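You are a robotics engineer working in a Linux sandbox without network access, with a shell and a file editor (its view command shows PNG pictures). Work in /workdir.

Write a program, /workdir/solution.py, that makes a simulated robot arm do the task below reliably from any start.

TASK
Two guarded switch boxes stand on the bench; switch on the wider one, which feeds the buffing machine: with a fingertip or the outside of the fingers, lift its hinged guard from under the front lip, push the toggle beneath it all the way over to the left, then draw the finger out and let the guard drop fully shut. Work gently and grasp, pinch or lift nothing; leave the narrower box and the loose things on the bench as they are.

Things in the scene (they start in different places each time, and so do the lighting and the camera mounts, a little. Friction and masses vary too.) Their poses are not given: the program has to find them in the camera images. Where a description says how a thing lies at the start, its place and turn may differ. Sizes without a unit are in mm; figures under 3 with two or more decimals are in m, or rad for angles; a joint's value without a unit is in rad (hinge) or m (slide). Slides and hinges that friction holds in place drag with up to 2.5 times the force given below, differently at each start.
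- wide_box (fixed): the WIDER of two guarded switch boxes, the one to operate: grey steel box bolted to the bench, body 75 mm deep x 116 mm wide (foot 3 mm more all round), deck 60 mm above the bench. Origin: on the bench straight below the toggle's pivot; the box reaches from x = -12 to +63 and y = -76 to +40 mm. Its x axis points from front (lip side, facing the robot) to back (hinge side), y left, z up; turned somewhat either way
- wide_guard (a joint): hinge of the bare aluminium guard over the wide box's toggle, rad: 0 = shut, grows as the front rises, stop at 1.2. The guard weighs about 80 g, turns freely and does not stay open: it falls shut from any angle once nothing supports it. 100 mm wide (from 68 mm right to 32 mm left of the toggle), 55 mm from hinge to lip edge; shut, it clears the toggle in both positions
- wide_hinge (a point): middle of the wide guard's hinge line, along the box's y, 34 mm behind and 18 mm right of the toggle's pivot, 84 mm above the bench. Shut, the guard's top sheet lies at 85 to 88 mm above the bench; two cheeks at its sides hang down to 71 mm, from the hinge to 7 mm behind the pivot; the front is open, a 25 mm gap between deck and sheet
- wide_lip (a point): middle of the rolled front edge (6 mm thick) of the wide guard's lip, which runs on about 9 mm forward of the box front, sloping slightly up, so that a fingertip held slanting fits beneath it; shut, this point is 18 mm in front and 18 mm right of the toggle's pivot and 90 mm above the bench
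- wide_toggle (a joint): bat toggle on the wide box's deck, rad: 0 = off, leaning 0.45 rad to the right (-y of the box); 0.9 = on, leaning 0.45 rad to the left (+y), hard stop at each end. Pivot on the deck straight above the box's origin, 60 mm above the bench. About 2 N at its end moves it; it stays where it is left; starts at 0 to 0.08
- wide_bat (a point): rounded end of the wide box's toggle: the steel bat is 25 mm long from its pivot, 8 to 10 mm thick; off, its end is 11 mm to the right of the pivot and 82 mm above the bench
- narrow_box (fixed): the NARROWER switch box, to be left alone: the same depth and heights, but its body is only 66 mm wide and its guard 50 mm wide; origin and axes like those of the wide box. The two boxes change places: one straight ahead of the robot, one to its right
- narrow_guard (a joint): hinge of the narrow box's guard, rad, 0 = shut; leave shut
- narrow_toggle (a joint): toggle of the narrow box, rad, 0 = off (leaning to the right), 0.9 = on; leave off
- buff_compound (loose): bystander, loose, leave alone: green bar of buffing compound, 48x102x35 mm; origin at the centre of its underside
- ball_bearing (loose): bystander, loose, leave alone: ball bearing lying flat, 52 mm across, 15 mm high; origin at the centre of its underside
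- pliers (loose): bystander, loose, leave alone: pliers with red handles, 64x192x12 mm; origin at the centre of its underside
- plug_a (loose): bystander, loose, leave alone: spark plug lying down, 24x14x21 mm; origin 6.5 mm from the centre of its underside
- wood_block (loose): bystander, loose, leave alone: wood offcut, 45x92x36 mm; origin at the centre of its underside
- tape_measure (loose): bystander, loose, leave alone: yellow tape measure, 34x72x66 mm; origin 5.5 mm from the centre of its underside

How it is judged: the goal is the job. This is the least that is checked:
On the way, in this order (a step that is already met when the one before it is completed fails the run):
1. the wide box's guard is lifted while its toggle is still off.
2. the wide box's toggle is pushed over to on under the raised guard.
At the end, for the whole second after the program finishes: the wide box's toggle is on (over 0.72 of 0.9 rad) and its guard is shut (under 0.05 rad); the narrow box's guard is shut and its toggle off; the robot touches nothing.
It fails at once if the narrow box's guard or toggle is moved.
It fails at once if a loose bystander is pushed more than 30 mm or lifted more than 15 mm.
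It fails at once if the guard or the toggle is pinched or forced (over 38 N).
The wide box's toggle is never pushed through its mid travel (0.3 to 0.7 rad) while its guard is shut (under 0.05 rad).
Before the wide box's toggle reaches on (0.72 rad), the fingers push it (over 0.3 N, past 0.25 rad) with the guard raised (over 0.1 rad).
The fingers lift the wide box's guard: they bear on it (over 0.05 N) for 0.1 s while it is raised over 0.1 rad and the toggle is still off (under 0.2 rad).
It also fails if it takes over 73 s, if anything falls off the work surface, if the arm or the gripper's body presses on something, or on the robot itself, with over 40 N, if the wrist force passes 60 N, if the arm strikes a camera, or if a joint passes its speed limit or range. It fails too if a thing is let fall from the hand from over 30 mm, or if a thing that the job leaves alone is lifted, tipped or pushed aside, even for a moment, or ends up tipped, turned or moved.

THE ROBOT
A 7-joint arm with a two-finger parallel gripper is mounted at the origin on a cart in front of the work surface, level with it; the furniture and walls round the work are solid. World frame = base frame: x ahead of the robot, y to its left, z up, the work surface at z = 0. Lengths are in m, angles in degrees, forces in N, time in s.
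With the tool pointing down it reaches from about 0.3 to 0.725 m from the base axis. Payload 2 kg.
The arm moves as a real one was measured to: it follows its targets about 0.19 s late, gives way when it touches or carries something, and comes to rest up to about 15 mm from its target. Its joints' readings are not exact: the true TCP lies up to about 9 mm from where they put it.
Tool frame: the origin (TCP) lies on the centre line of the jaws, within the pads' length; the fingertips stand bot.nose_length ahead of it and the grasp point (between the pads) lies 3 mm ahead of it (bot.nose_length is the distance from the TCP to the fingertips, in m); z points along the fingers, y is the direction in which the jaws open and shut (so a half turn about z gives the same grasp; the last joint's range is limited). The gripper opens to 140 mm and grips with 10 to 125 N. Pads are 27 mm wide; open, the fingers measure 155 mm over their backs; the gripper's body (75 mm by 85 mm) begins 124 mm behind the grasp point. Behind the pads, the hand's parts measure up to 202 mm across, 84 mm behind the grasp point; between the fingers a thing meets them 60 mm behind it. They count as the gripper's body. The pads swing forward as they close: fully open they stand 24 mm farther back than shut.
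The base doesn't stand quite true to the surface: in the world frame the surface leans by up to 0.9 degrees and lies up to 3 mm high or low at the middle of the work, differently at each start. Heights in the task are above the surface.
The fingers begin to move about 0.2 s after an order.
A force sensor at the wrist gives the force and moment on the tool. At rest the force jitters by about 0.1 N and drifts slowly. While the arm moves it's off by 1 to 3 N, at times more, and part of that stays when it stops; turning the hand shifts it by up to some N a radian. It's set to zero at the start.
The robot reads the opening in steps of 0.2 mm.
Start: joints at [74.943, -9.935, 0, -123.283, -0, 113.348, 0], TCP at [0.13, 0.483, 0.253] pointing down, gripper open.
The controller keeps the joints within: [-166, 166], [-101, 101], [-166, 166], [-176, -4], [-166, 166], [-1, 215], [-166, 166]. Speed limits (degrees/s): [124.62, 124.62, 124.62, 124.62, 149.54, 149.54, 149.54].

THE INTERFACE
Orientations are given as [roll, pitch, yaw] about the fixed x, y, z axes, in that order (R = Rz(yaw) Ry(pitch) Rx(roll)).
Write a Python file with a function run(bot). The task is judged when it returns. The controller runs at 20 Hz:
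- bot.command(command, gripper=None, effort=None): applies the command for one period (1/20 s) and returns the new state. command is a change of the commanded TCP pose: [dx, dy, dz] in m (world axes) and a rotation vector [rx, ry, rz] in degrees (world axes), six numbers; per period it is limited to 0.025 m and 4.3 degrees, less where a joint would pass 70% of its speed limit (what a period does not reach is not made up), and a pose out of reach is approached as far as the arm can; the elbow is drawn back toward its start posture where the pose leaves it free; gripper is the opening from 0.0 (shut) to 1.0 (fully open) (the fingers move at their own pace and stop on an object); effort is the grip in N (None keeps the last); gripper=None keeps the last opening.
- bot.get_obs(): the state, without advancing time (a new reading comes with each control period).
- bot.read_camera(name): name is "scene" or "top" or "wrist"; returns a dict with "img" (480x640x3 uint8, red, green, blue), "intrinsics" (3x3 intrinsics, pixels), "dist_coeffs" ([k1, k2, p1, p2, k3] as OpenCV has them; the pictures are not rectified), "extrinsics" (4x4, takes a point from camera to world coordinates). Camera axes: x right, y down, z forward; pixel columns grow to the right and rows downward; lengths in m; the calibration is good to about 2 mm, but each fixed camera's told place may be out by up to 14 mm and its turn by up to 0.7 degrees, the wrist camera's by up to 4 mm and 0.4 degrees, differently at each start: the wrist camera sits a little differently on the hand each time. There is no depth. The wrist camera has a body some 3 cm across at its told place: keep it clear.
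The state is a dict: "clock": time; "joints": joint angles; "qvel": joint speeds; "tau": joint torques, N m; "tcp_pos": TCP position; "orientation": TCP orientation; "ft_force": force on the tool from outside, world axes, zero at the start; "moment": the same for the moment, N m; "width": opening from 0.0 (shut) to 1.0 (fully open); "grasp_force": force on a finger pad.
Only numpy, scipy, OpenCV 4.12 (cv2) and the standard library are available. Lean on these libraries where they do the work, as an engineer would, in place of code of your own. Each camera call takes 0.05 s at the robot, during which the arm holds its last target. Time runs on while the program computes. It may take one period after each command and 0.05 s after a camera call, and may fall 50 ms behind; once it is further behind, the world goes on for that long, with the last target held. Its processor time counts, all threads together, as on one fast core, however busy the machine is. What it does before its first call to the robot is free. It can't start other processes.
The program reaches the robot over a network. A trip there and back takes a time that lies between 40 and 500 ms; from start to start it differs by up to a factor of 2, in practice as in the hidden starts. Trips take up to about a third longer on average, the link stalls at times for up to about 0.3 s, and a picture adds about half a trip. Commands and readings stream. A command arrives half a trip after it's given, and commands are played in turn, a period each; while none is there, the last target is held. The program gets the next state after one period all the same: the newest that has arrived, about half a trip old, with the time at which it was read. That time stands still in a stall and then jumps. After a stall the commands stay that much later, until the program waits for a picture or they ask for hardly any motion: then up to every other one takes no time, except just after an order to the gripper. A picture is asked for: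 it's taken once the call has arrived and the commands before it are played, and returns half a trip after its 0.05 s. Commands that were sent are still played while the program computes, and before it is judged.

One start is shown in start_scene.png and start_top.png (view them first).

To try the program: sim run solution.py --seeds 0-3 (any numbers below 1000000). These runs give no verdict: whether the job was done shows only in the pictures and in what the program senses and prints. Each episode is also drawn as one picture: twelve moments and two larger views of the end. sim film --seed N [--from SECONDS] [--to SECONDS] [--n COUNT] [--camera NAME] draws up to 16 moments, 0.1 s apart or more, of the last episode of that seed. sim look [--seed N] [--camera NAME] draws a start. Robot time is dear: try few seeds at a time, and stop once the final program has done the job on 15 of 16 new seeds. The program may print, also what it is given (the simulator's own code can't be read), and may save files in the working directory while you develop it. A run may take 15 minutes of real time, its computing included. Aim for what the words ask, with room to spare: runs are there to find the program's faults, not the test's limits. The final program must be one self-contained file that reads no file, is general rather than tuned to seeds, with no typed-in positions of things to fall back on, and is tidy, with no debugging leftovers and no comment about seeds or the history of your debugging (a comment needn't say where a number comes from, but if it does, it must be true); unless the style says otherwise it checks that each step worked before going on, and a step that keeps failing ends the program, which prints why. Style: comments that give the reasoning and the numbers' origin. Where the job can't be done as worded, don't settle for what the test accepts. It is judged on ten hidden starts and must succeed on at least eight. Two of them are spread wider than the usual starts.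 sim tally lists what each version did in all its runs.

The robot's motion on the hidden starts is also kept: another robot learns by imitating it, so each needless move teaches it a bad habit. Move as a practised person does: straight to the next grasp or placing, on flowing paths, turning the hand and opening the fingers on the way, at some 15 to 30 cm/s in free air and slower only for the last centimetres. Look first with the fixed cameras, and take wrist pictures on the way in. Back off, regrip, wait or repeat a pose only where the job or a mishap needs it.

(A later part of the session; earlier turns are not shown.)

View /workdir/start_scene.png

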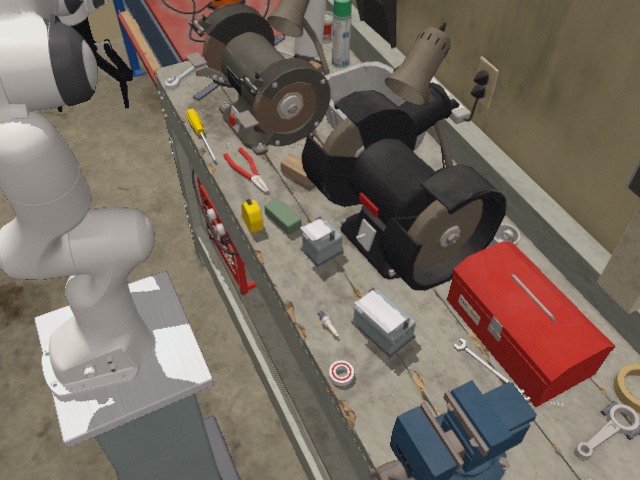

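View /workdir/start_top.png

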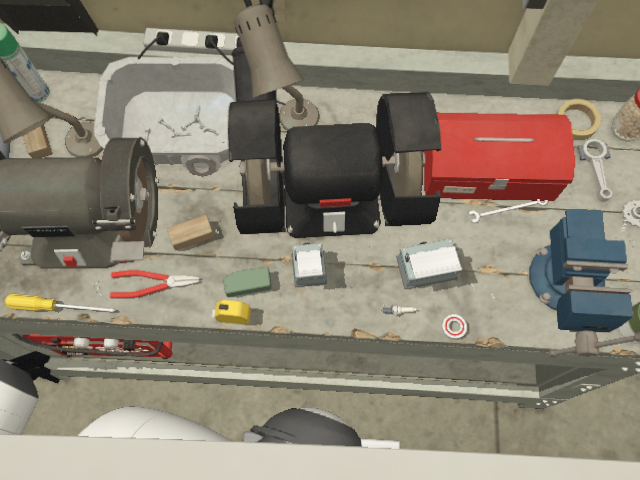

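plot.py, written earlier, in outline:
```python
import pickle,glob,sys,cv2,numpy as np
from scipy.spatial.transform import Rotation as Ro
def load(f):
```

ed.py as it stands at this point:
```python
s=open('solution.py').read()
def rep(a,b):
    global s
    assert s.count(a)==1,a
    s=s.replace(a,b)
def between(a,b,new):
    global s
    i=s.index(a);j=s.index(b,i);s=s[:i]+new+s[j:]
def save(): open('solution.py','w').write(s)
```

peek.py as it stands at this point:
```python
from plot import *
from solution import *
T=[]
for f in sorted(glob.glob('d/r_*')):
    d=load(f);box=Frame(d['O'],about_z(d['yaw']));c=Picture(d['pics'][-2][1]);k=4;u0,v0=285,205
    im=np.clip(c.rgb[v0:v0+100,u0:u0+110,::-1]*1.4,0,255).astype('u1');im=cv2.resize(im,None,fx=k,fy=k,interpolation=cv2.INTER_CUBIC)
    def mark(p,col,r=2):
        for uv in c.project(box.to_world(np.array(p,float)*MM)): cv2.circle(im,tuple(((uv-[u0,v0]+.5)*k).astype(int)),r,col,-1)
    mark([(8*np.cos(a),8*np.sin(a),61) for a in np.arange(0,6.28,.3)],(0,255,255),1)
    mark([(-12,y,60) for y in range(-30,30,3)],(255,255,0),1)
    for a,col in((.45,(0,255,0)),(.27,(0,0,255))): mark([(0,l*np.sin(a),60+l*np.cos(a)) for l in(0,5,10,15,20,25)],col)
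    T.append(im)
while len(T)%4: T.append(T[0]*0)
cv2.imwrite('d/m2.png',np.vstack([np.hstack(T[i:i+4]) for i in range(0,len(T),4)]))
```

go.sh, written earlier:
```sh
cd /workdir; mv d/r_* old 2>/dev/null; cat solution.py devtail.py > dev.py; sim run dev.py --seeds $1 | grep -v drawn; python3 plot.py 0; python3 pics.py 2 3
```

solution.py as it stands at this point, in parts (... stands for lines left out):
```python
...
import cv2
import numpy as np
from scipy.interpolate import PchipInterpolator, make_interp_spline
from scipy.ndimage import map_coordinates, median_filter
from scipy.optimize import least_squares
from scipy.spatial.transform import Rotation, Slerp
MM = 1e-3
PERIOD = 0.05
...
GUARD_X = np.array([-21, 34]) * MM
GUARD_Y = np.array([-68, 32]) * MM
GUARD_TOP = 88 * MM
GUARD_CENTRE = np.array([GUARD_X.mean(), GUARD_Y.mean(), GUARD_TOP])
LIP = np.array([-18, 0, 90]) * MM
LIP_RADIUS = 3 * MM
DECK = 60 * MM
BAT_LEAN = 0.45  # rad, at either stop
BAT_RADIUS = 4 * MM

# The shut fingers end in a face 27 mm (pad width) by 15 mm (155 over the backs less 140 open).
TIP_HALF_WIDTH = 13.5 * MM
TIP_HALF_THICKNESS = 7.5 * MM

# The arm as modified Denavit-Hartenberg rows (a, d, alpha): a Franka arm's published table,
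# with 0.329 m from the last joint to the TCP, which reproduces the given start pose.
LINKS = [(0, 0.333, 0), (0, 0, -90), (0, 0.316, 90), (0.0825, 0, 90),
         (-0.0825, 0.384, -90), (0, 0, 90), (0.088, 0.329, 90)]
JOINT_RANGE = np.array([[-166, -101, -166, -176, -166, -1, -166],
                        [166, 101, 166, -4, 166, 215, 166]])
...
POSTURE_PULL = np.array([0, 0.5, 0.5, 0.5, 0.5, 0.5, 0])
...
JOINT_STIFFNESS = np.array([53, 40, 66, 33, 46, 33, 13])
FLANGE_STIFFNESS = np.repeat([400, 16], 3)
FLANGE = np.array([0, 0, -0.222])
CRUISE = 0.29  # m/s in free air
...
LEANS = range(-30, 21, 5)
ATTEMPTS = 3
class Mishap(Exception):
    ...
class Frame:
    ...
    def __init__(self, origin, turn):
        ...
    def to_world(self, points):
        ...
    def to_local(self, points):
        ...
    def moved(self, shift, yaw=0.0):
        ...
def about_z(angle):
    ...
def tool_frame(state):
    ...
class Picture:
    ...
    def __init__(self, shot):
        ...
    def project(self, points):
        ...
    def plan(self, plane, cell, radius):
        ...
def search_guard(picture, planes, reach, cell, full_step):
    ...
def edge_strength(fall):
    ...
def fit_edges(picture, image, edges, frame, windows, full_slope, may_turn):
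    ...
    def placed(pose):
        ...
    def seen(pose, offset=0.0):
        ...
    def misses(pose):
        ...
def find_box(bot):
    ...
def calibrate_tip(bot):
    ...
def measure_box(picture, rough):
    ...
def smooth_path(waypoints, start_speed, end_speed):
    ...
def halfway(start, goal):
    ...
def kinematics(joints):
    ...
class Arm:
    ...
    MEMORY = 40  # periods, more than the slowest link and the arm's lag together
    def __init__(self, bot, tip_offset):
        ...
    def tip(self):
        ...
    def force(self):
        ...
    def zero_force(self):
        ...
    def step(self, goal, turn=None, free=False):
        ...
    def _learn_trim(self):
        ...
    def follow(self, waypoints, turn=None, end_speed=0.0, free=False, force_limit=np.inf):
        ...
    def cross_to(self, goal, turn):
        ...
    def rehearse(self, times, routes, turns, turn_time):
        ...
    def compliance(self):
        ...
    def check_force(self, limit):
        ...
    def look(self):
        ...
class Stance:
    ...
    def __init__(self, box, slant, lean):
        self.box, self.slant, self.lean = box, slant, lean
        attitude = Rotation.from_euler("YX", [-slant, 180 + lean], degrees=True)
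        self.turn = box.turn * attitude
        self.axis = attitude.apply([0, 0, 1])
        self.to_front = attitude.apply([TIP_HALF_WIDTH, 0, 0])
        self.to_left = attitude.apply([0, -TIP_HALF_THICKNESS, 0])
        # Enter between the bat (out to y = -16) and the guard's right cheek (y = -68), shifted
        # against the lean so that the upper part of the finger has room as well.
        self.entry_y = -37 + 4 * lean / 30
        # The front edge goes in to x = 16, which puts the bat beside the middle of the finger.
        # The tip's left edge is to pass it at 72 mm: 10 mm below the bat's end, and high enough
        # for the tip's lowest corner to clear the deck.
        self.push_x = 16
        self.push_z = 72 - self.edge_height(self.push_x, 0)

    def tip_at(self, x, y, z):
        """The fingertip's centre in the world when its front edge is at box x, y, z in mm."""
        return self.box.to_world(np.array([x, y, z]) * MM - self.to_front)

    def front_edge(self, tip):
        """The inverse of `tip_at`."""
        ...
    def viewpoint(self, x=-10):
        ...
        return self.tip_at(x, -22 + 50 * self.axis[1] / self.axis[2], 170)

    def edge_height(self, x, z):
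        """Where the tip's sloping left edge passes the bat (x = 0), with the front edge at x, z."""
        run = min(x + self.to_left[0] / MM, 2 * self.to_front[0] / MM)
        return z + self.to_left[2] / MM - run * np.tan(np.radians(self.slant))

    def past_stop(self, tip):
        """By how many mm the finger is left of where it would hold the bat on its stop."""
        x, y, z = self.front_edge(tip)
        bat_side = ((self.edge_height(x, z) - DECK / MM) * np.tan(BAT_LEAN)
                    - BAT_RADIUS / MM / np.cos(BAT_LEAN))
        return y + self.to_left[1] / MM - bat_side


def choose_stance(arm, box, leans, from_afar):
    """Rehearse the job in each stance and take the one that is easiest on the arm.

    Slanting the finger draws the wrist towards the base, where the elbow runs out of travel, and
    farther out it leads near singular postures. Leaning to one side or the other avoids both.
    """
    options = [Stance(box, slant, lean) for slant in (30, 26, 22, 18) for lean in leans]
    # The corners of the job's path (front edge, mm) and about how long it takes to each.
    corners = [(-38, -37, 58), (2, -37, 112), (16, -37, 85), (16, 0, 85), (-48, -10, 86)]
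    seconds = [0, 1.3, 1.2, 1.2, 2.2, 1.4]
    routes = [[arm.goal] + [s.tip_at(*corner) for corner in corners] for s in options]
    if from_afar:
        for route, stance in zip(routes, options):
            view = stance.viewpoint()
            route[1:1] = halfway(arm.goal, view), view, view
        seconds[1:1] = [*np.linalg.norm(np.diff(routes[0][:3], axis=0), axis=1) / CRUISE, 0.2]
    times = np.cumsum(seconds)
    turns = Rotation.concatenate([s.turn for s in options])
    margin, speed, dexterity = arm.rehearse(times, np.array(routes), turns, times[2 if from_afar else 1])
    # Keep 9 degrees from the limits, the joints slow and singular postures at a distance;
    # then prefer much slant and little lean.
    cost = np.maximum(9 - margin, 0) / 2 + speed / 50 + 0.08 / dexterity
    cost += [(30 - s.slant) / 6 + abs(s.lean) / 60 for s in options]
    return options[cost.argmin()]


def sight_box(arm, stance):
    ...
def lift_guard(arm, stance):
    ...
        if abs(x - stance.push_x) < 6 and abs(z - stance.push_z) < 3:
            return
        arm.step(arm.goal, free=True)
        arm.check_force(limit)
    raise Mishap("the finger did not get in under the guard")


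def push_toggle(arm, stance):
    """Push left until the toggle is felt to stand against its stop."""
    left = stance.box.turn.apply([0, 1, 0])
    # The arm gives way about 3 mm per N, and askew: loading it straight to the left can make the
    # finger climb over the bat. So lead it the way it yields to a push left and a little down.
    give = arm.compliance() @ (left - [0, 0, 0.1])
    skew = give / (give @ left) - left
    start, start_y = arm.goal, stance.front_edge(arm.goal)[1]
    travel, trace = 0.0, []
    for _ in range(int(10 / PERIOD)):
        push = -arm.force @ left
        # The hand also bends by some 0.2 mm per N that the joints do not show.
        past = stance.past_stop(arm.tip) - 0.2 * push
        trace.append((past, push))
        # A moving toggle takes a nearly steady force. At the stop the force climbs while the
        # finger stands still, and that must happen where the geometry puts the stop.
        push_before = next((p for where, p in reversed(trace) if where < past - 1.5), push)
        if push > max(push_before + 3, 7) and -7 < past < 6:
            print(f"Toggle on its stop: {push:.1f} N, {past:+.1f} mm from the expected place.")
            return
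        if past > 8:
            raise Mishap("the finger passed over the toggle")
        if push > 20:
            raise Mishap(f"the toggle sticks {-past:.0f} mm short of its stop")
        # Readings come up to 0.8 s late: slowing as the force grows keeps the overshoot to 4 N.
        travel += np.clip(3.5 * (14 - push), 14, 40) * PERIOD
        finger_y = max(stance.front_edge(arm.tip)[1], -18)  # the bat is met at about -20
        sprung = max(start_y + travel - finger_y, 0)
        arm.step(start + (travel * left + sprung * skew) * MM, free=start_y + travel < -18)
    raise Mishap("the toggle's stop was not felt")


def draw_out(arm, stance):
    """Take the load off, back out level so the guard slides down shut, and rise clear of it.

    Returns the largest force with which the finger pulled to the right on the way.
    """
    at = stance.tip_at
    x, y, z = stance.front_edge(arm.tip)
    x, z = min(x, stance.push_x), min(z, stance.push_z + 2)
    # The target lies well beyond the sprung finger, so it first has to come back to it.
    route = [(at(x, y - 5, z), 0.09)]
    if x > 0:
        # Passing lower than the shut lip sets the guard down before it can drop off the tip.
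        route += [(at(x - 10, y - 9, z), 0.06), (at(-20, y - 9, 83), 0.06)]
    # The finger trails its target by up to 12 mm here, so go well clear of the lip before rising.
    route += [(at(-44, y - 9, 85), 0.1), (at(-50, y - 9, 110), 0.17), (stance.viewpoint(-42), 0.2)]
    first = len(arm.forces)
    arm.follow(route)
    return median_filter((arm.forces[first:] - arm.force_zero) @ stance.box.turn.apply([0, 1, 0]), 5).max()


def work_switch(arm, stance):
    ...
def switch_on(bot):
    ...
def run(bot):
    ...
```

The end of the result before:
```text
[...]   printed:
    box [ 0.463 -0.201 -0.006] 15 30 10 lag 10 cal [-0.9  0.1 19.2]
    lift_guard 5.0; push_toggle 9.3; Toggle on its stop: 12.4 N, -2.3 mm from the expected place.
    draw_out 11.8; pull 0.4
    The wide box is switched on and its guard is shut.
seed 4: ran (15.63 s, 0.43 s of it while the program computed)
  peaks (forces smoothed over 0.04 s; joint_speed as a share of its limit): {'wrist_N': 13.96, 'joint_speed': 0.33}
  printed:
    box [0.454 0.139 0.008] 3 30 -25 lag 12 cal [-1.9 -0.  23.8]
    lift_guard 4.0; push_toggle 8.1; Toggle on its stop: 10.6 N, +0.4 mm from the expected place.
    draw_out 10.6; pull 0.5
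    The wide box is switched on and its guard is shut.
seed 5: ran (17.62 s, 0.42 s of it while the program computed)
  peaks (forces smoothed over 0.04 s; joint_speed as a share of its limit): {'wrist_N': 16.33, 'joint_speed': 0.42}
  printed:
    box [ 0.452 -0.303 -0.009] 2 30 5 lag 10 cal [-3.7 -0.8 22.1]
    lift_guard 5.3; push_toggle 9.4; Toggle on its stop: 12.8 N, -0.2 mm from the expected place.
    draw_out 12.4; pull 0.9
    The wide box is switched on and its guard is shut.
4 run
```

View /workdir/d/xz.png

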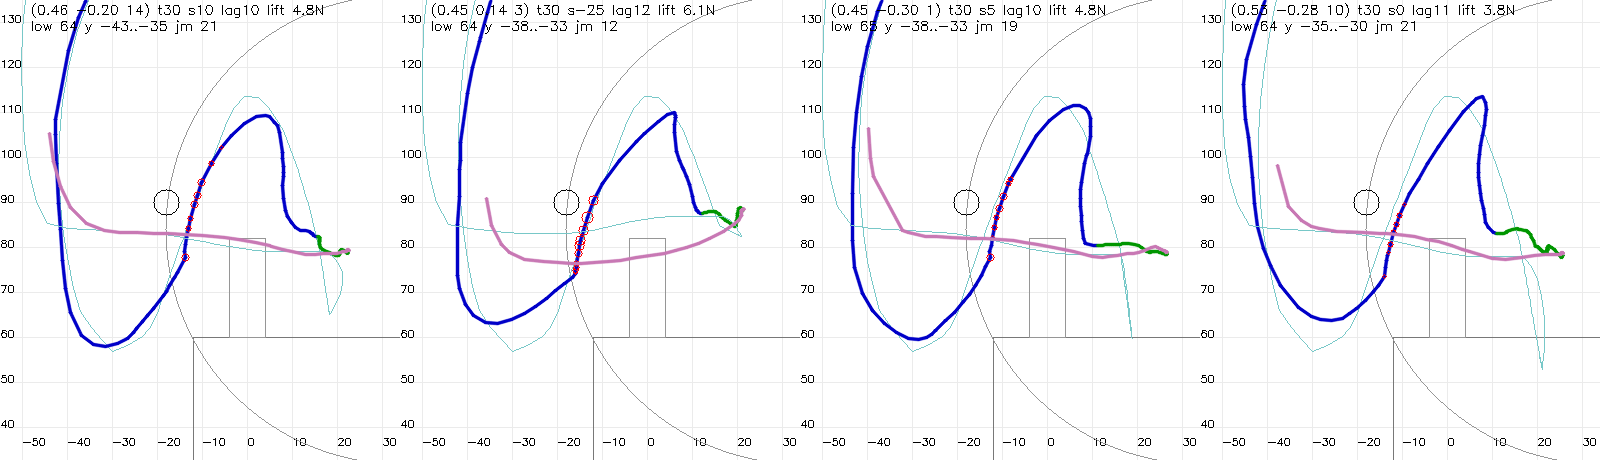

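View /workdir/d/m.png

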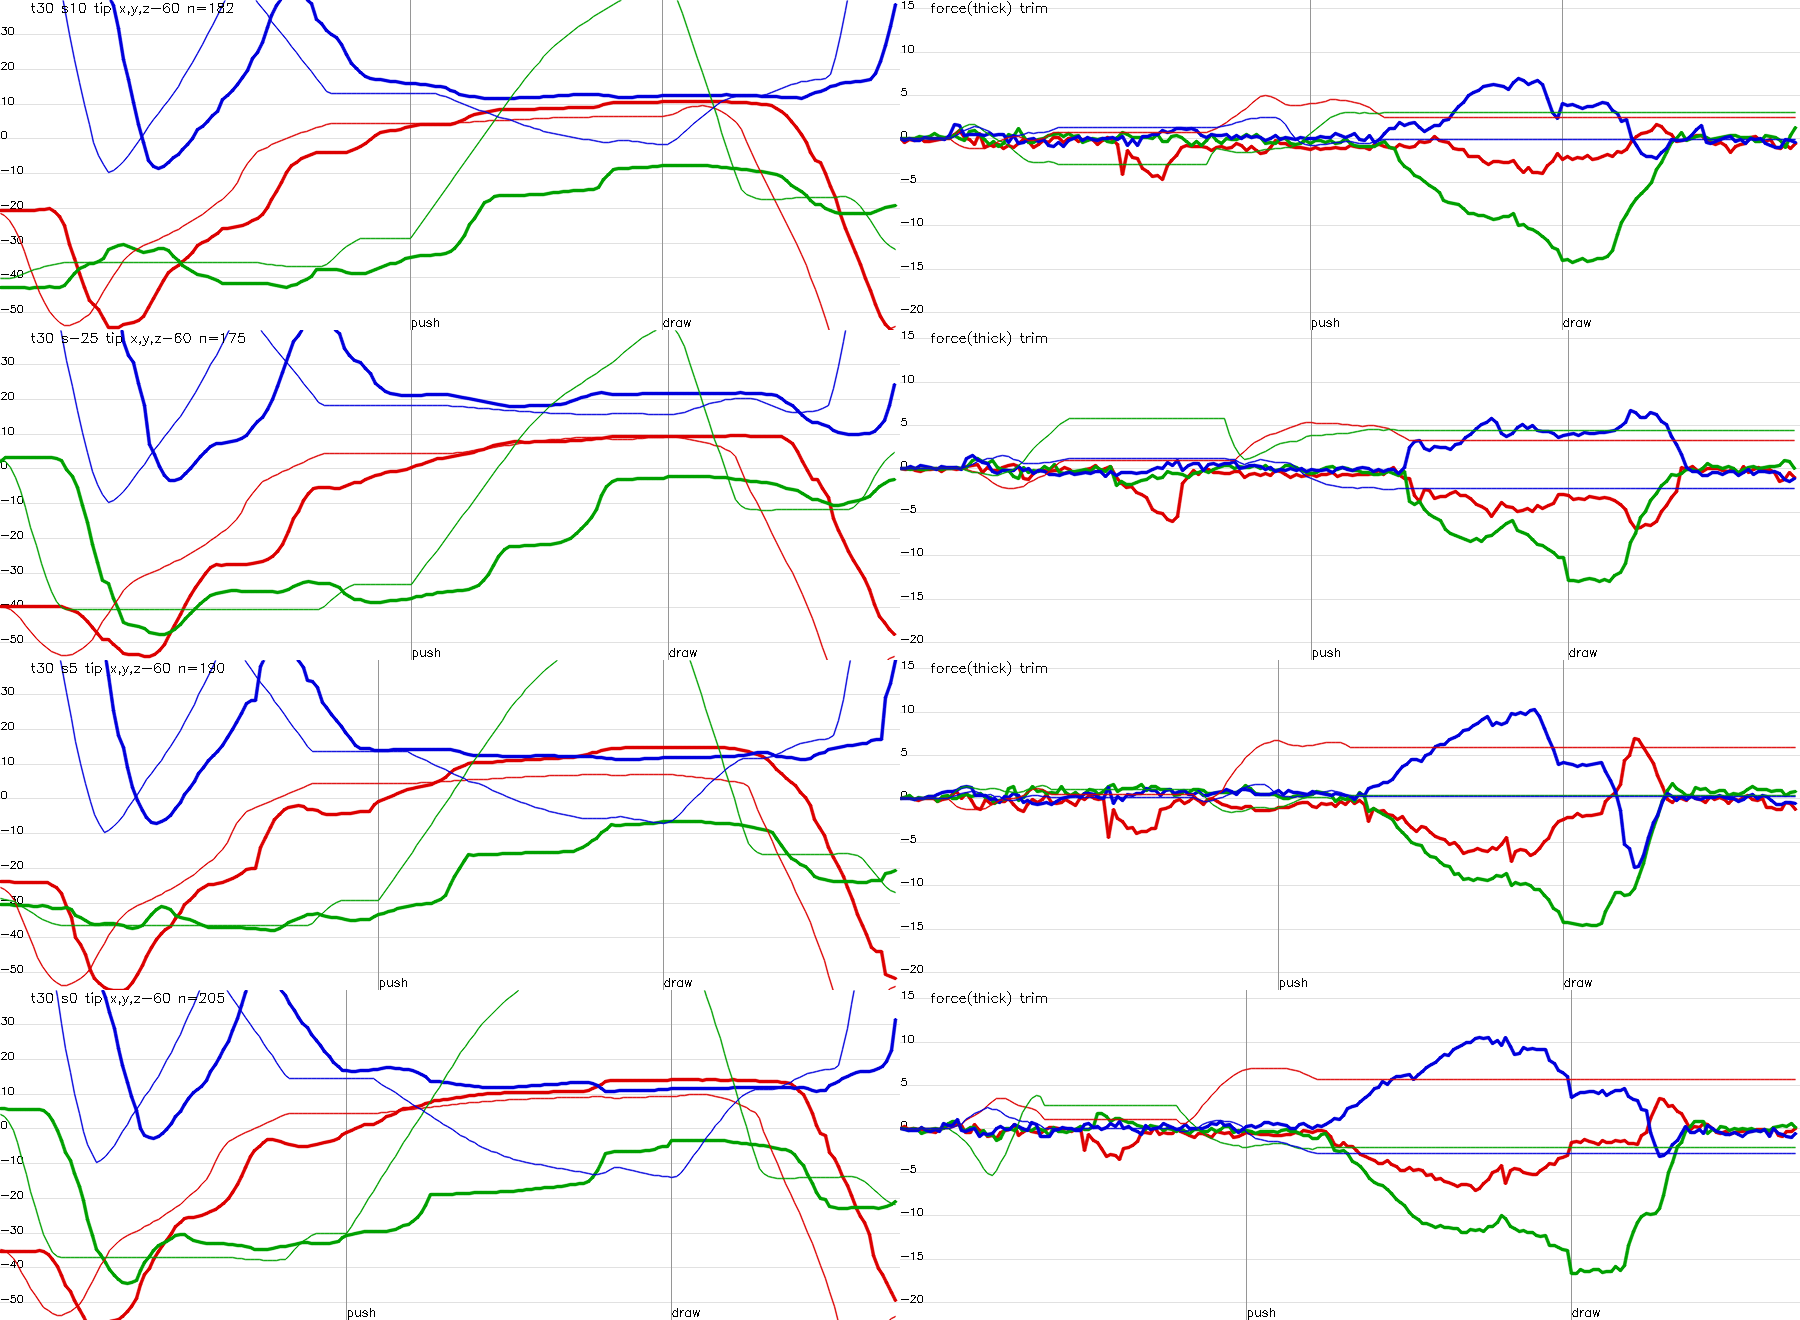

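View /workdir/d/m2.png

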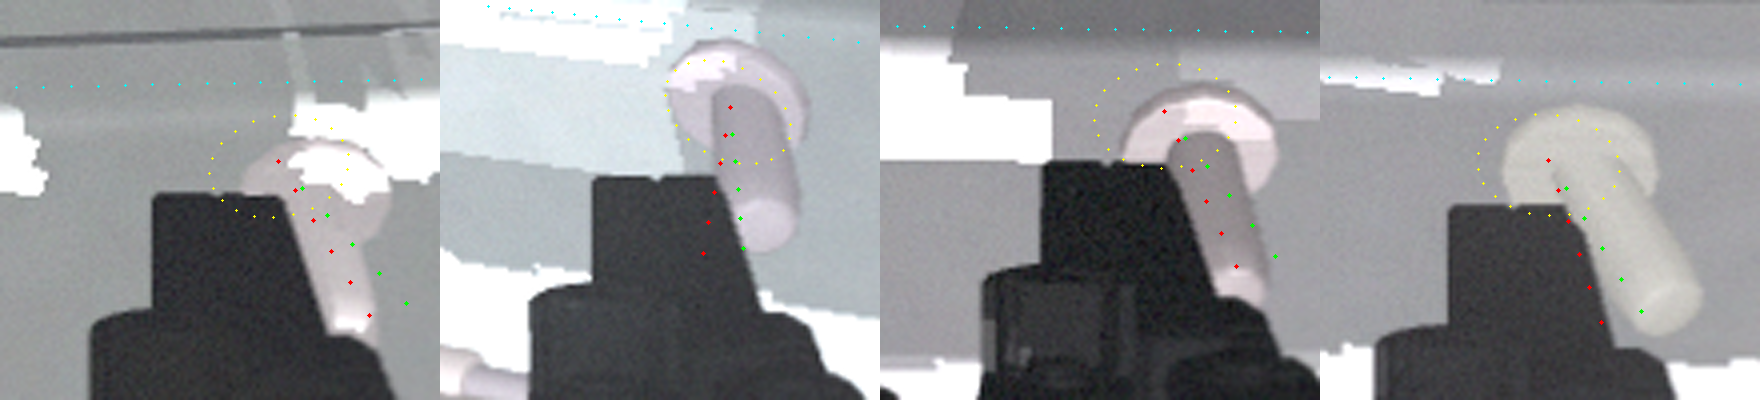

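```bash
cd /workdir; cat > fp.py <<'E'
from plot import *
from solution import *
T=[]
fs=sorted(glob.glob('d/r_*'))+(sorted(glob.glob('old/r_*'))[-int(sys.argv[1]):] if len(sys.argv)>1 else [])
for f in fs:
    d=load(f);st=Stance(Frame(d['O'],about_z(d['yaw'])),d['t'],d['s']);i0=np.argmax(d['tag']=='push');i1=i0+np.argmax(d['tag'][i0:]!='push')+4;f0=np.median(d['f'][i0-10:i0+5],0)
    im=np.full((330,400,3),255,'u1');P=lambda x,z:(int((x+28)*10.5),int((25-z)*10))
    for v in range(-25,11,5): cv2.line(im,P(v,-10),P(v,30),(225,)*3);cv2.putText(im,str(v),P(v,-7.5),0,.35,(0,0,0))
    for v in range(-5,30,5): cv2.line(im,P(-30,v),P(20,v),(225,)*3);cv2.putText(im,str(v),P(-28,v),0,.35,(0,0,0))
    tips=st.box.to_world(d['tip'][i0:i1]*MM);F=d['f'][i0:i1]-f0
    past=np.array([st.past_stop(t) for t in tips])+.2*F[:,1];h=np.array([st.edge_height(*st.front_edge(t)[::2])-60 for t in tips])
    for v,c in((-F[:,1],(0,150,0)),(F[:,2],(200,0,0)),(F[:,0],(0,0,200)),(h,(0,0,0))): cv2.polylines(im,[np.array([P(a,b) for a,b in zip(past,v)])],False,c,1+(c[1]>0),cv2.LINE_AA)
    cv2.putText(im,'(%.2f %.2f) t%d s%d'%(*d['O'][:2],d['t'],d['s']),(30,14),0,.45,(0,0,0));T.append(im)
while len(T)%4: T.append(T[0]*0)
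cv2.imwrite('d/fp.png',np.vstack([np.hstack(T[i:i+4]) for i in range(0,len(T),4)]))
E
python3 fp.py 7
```

View /workdir/d/fp.png

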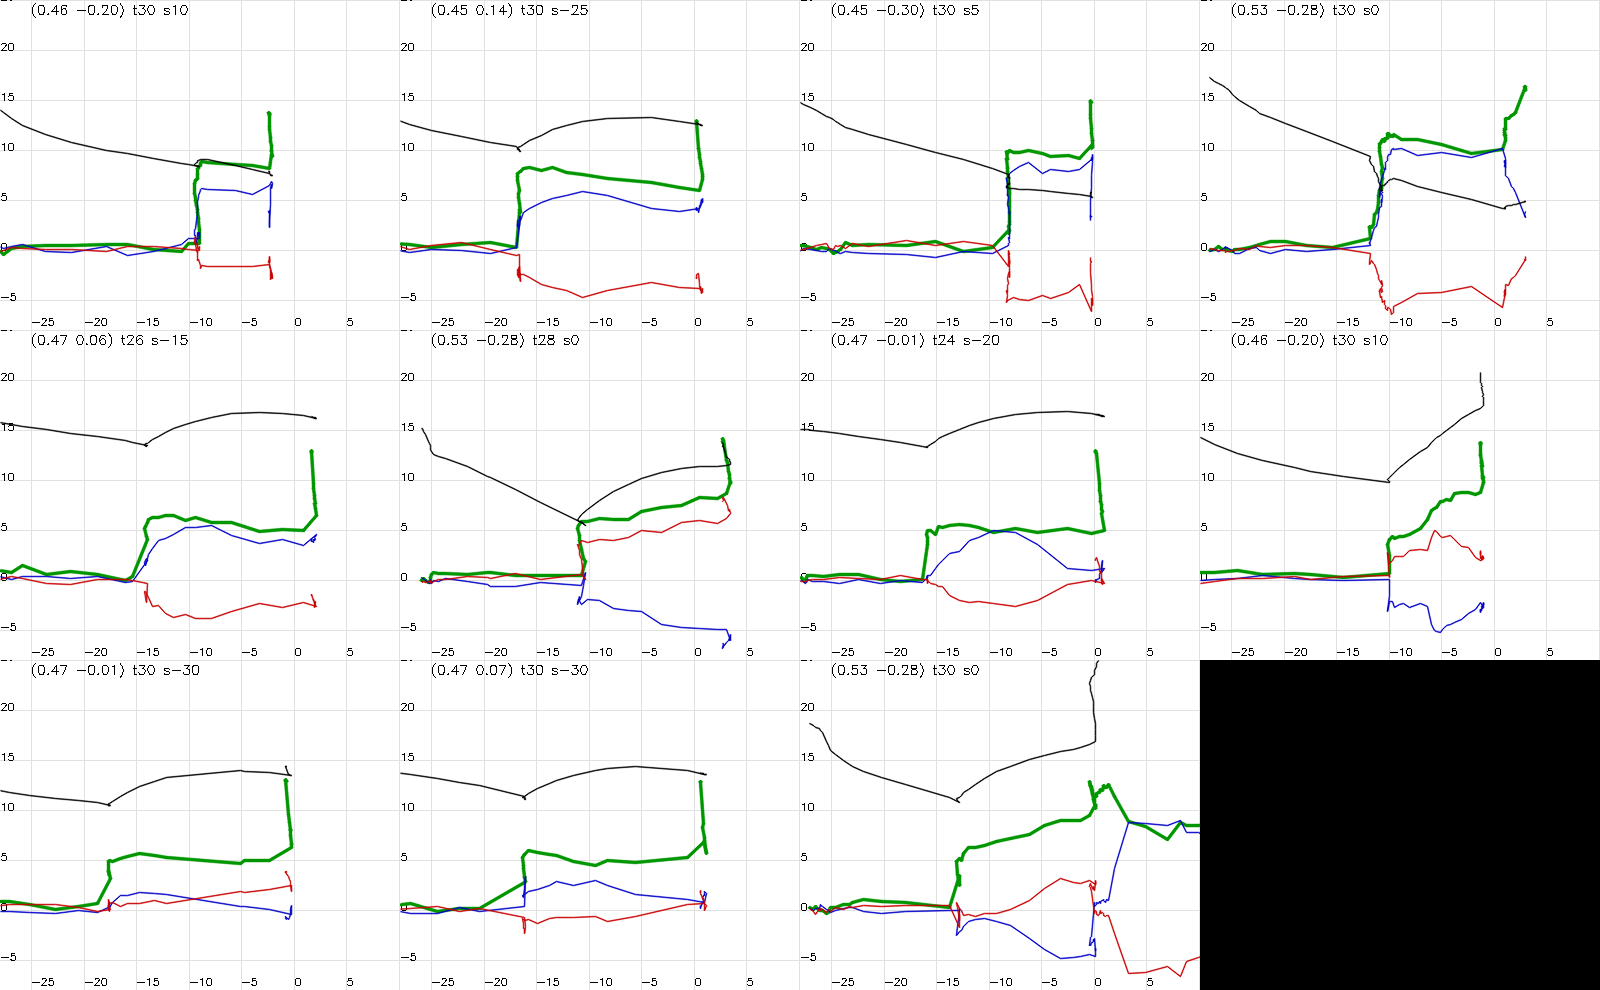

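```bash
cd /workdir; python3 - <<'E'
from ed import *
between('''        # The front edge goes in to x''','''    def tip_at''','''        # The front edge goes in to x = 14, which puts the bat beside the middle of the finger.
        # The tip's left edge is to pass it at 77 mm and in practice meets it some 3 mm lower.
        # Much lower it has no leverage, and over about 84 mm it slips across the bat's end.
        self.push_x = 14
        self.push_z = 77 - self.edge_height(self.push_x, 0)

''')
between('''    def past_stop''','''def choose_stance''','''    def against_bat(self, tip):
        """The left edge's lever about the pivot, and how far it is past the bat's stop, in mm."""
        x, y, z = self.front_edge(tip)
        lever = self.edge_height(x, z) - DECK / MM
        bat_side = lever * np.tan(BAT_LEAN) - BAT_RADIUS / MM / np.cos(BAT_LEAN)
        return lever, y + self.to_left[1] / MM - bat_side


''')
rep('''BAT_RADIUS = 4 * MM
''','''BAT_RADIUS = 4 * MM
BAT_DRAG = 2.5 * 2 * 25  # N mm at most: 2.5 times 2 N at the end of the 25 mm bat
''')
between('def push_toggle','def draw_out','''def push_toggle(arm, stance):
    """Push left until the toggle is felt to stand against its stop."""
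    left = stance.box.turn.apply([0, 1, 0])
    # The arm gives way about 3 mm per N, and askew: in some postures loading it straight to the
    # left makes the finger climb over the bat. So lower the target as the spring winds up.
    give = arm.compliance() @ left
    sink = np.array([0, 0, give[2] / (give @ left)])
    start, start_y = arm.goal, stance.front_edge(arm.goal)[1]
    travel, trace = 0.0, []
    for _ in range(int(10 / PERIOD)):
        push = -arm.force @ left
        lever, past = stance.against_bat(arm.tip)
        past -= 0.2 * push  # the hand bends by this much more than the joints show
        trace.append((past, push))
        # A moving toggle takes a nearly steady force. At the stop the force climbs while the
        # finger stands still. To rule out a mere hitch, that must happen where the stop should
        # be, and under more torque than the toggle can drag with, even on a lever 3 mm shorter.
        push_before = next((p for where, p in reversed(trace) if where < past - 1.5), push)
        if push > push_before + 2.5 and abs(past) < 6 and push * (min(lever, 20) - 3) > BAT_DRAG:
            print(f"Toggle on its stop: {push:.1f} N at {lever:.0f} mm above the pivot, "
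                  f"{past:+.1f} mm from the expected place.")
            return
        if past > 8:
            raise Mishap("the finger passed over the toggle")
        if push > 20:
            raise Mishap("the toggle sticks, or the finger is too low on it")
        # Readings come up to 0.8 s late: slowing as the force grows keeps the overshoot to 4 N.
        travel += np.clip(3.5 * (14 - push), 14, 40) * PERIOD
        # The bat is met at about y = -20, and some 10 mm of lead is only friction and delay.
        finger_y = max(stance.front_edge(arm.tip)[1], -20)
        wound = max(start_y + travel - finger_y - 10, 0)
        arm.step(start + (travel * left + wound * sink) * MM, free=start_y + travel < -18)
    raise Mishap("the toggle's stop was not felt")


''')
rep('(16, -37, 85), (16, 0, 85)','(14, -37, 85), (14, 0, 85)')
save()
E
sed -i 's/st.past_stop(t)/st.against_bat(t)[1]/' fp.py; sed -i 's/python3 peek.py/python3 peek.py; python3 fp.py/' go.sh
sh go.sh 1,3,5,6,7,8
```

View /workdir/d/xz.png

View /workdir/d/fp.png

View /workdir/d/m2.png

```text
seed 1: ran (18.41 s, 0.3 s of it while the program computed)
  peaks (forces smoothed over 0.04 s; joint_speed as a share of its limit): {'wrist_N': 18.86, 'joint_speed': 0.63}
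  printed:
    box [ 0.532 -0.279  0.001] 10 30 0 lag 12 cal [ 0.7  2.7 20.4]
    lift_guard 5.2; push_toggle 9.8; Toggle on its stop: 12.6 N at 15 mm above the pivot, +1.1 mm from the expected place.
    draw_out 13.2; pull 0.4
    The wide box is switched on and its guard is shut.
seed 3: ran (16.78 s, 0.27 s of it while the program computed)
  peaks (forces smoothed over 0.04 s; joint_speed as a share of its limit): {'wrist_N': 14.58, 'joint_speed': 0.54}
  printed:
    box [ 0.463 -0.201 -0.006] 15 30 10 lag 10 cal [-0.9  0.1 19.2]
    lift_guard 4.8; push_toggle 8.7; Toggle on its stop: 12.3 N at 18 mm above the pivot, -0.9 mm from the expected place.
    draw_out 11.7; pull 0.0
    The wide box is switched on and its guard is shut.
seed 5: ran (17.67 s, 0.28 s of it while the program computed)
  peaks (forces smoothed over 0.04 s; joint_speed as a share of its limit): {'wrist_N': 17.54, 'joint_speed': 0.44}
  printed:
    box [ 0.452 -0.303 -0.009] 2 30 5 lag 10 cal [-3.8 -0.8 22.1]
    lift_guard 5.3; push_toggle 9.1; Toggle on its stop: 12.3 N at 16 mm above the pivot, +0.7 mm from the expected place.
    draw_out 12.6; pull 1.2
    The wide box is switched on and its guard is shut.
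seed 6: ran (34.41 s, 0.47 s of it while the program computed)
  peaks (forces smoothed over 0.04 s; joint_speed as a share of its limit): {'wrist_N': 17.67, 'joint_speed': 0.29}
  printed:
    box [ 0.463 -0.102  0.013] -6 26 -30 lag 11 cal [-0.5 -1.1 18. ]
    lift_guard 4.4; push_toggle 9.0; Toggle on its stop: 8.4 N at 18 mm above the pivot, +1.4 mm from the expected place.
    draw_out 11.2; pull 4.4
    Attempt 1: the finger may have dragged the toggle back.
    lift_guard 14.6; push_toggle 18.6; Toggle on its stop: 9.0 N at 18 mm above the pivot, +0.9 mm from the expected place.
    draw_out 20.7; pull 5.6
    Attempt 2: the finger may have dragged the toggle back.
    lift_guard 24.2; push_toggle 27.9; Toggle on its stop: 8.3 N at 18 mm above the pivot, +0.9 mm from the expected place.
    draw_out 29.9; pull 5.7
    Attempt 3: the finger may have dragged the toggle back.
    Stopped: the toggle was not switched in 3 attempts.
seed 7: ran (16.98 s, 0.34 s of it while the program computed)
  peaks (forces smoothed over 0.04 s; joint_speed as a share of its limit): {'wrist_N': 18.13, 'joint_speed': 0.54}
  printed:
    box [ 0.511 -0.235 -0.002] 17 30 0 lag 12 cal [-0.6  0.9 19.8]
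    lift_guard 5.3; push_toggle 9.1; Toggle on its stop: 12.8 N at 16 mm above the pivot, +0.4 mm from the expected place.
    draw_out 11.7; pull 0.3
    The wide box is switched on and its guard is shut.
seed 8: ran (15.86 s, 0.33 s of it while the program computed)
  peaks (forces smoothed over 0.04 s; joint_speed as a share of its limit): {'wrist_N': 12.16, 'joint_speed': 0.32}
  printed:
    box [0.45  0.081 0.008] -14 30 -25 lag 13 cal [ 0.3  1.3 19.8]
    lift_guard 4.0; push_toggle 8.8; Toggle on its stop: 8.5 N at 18 mm above the pivot, +0.9 mm from the expected place.
    draw_out 10.9; pull 0.1
    The wide box is switched on and its guard is shut.
6 run
```

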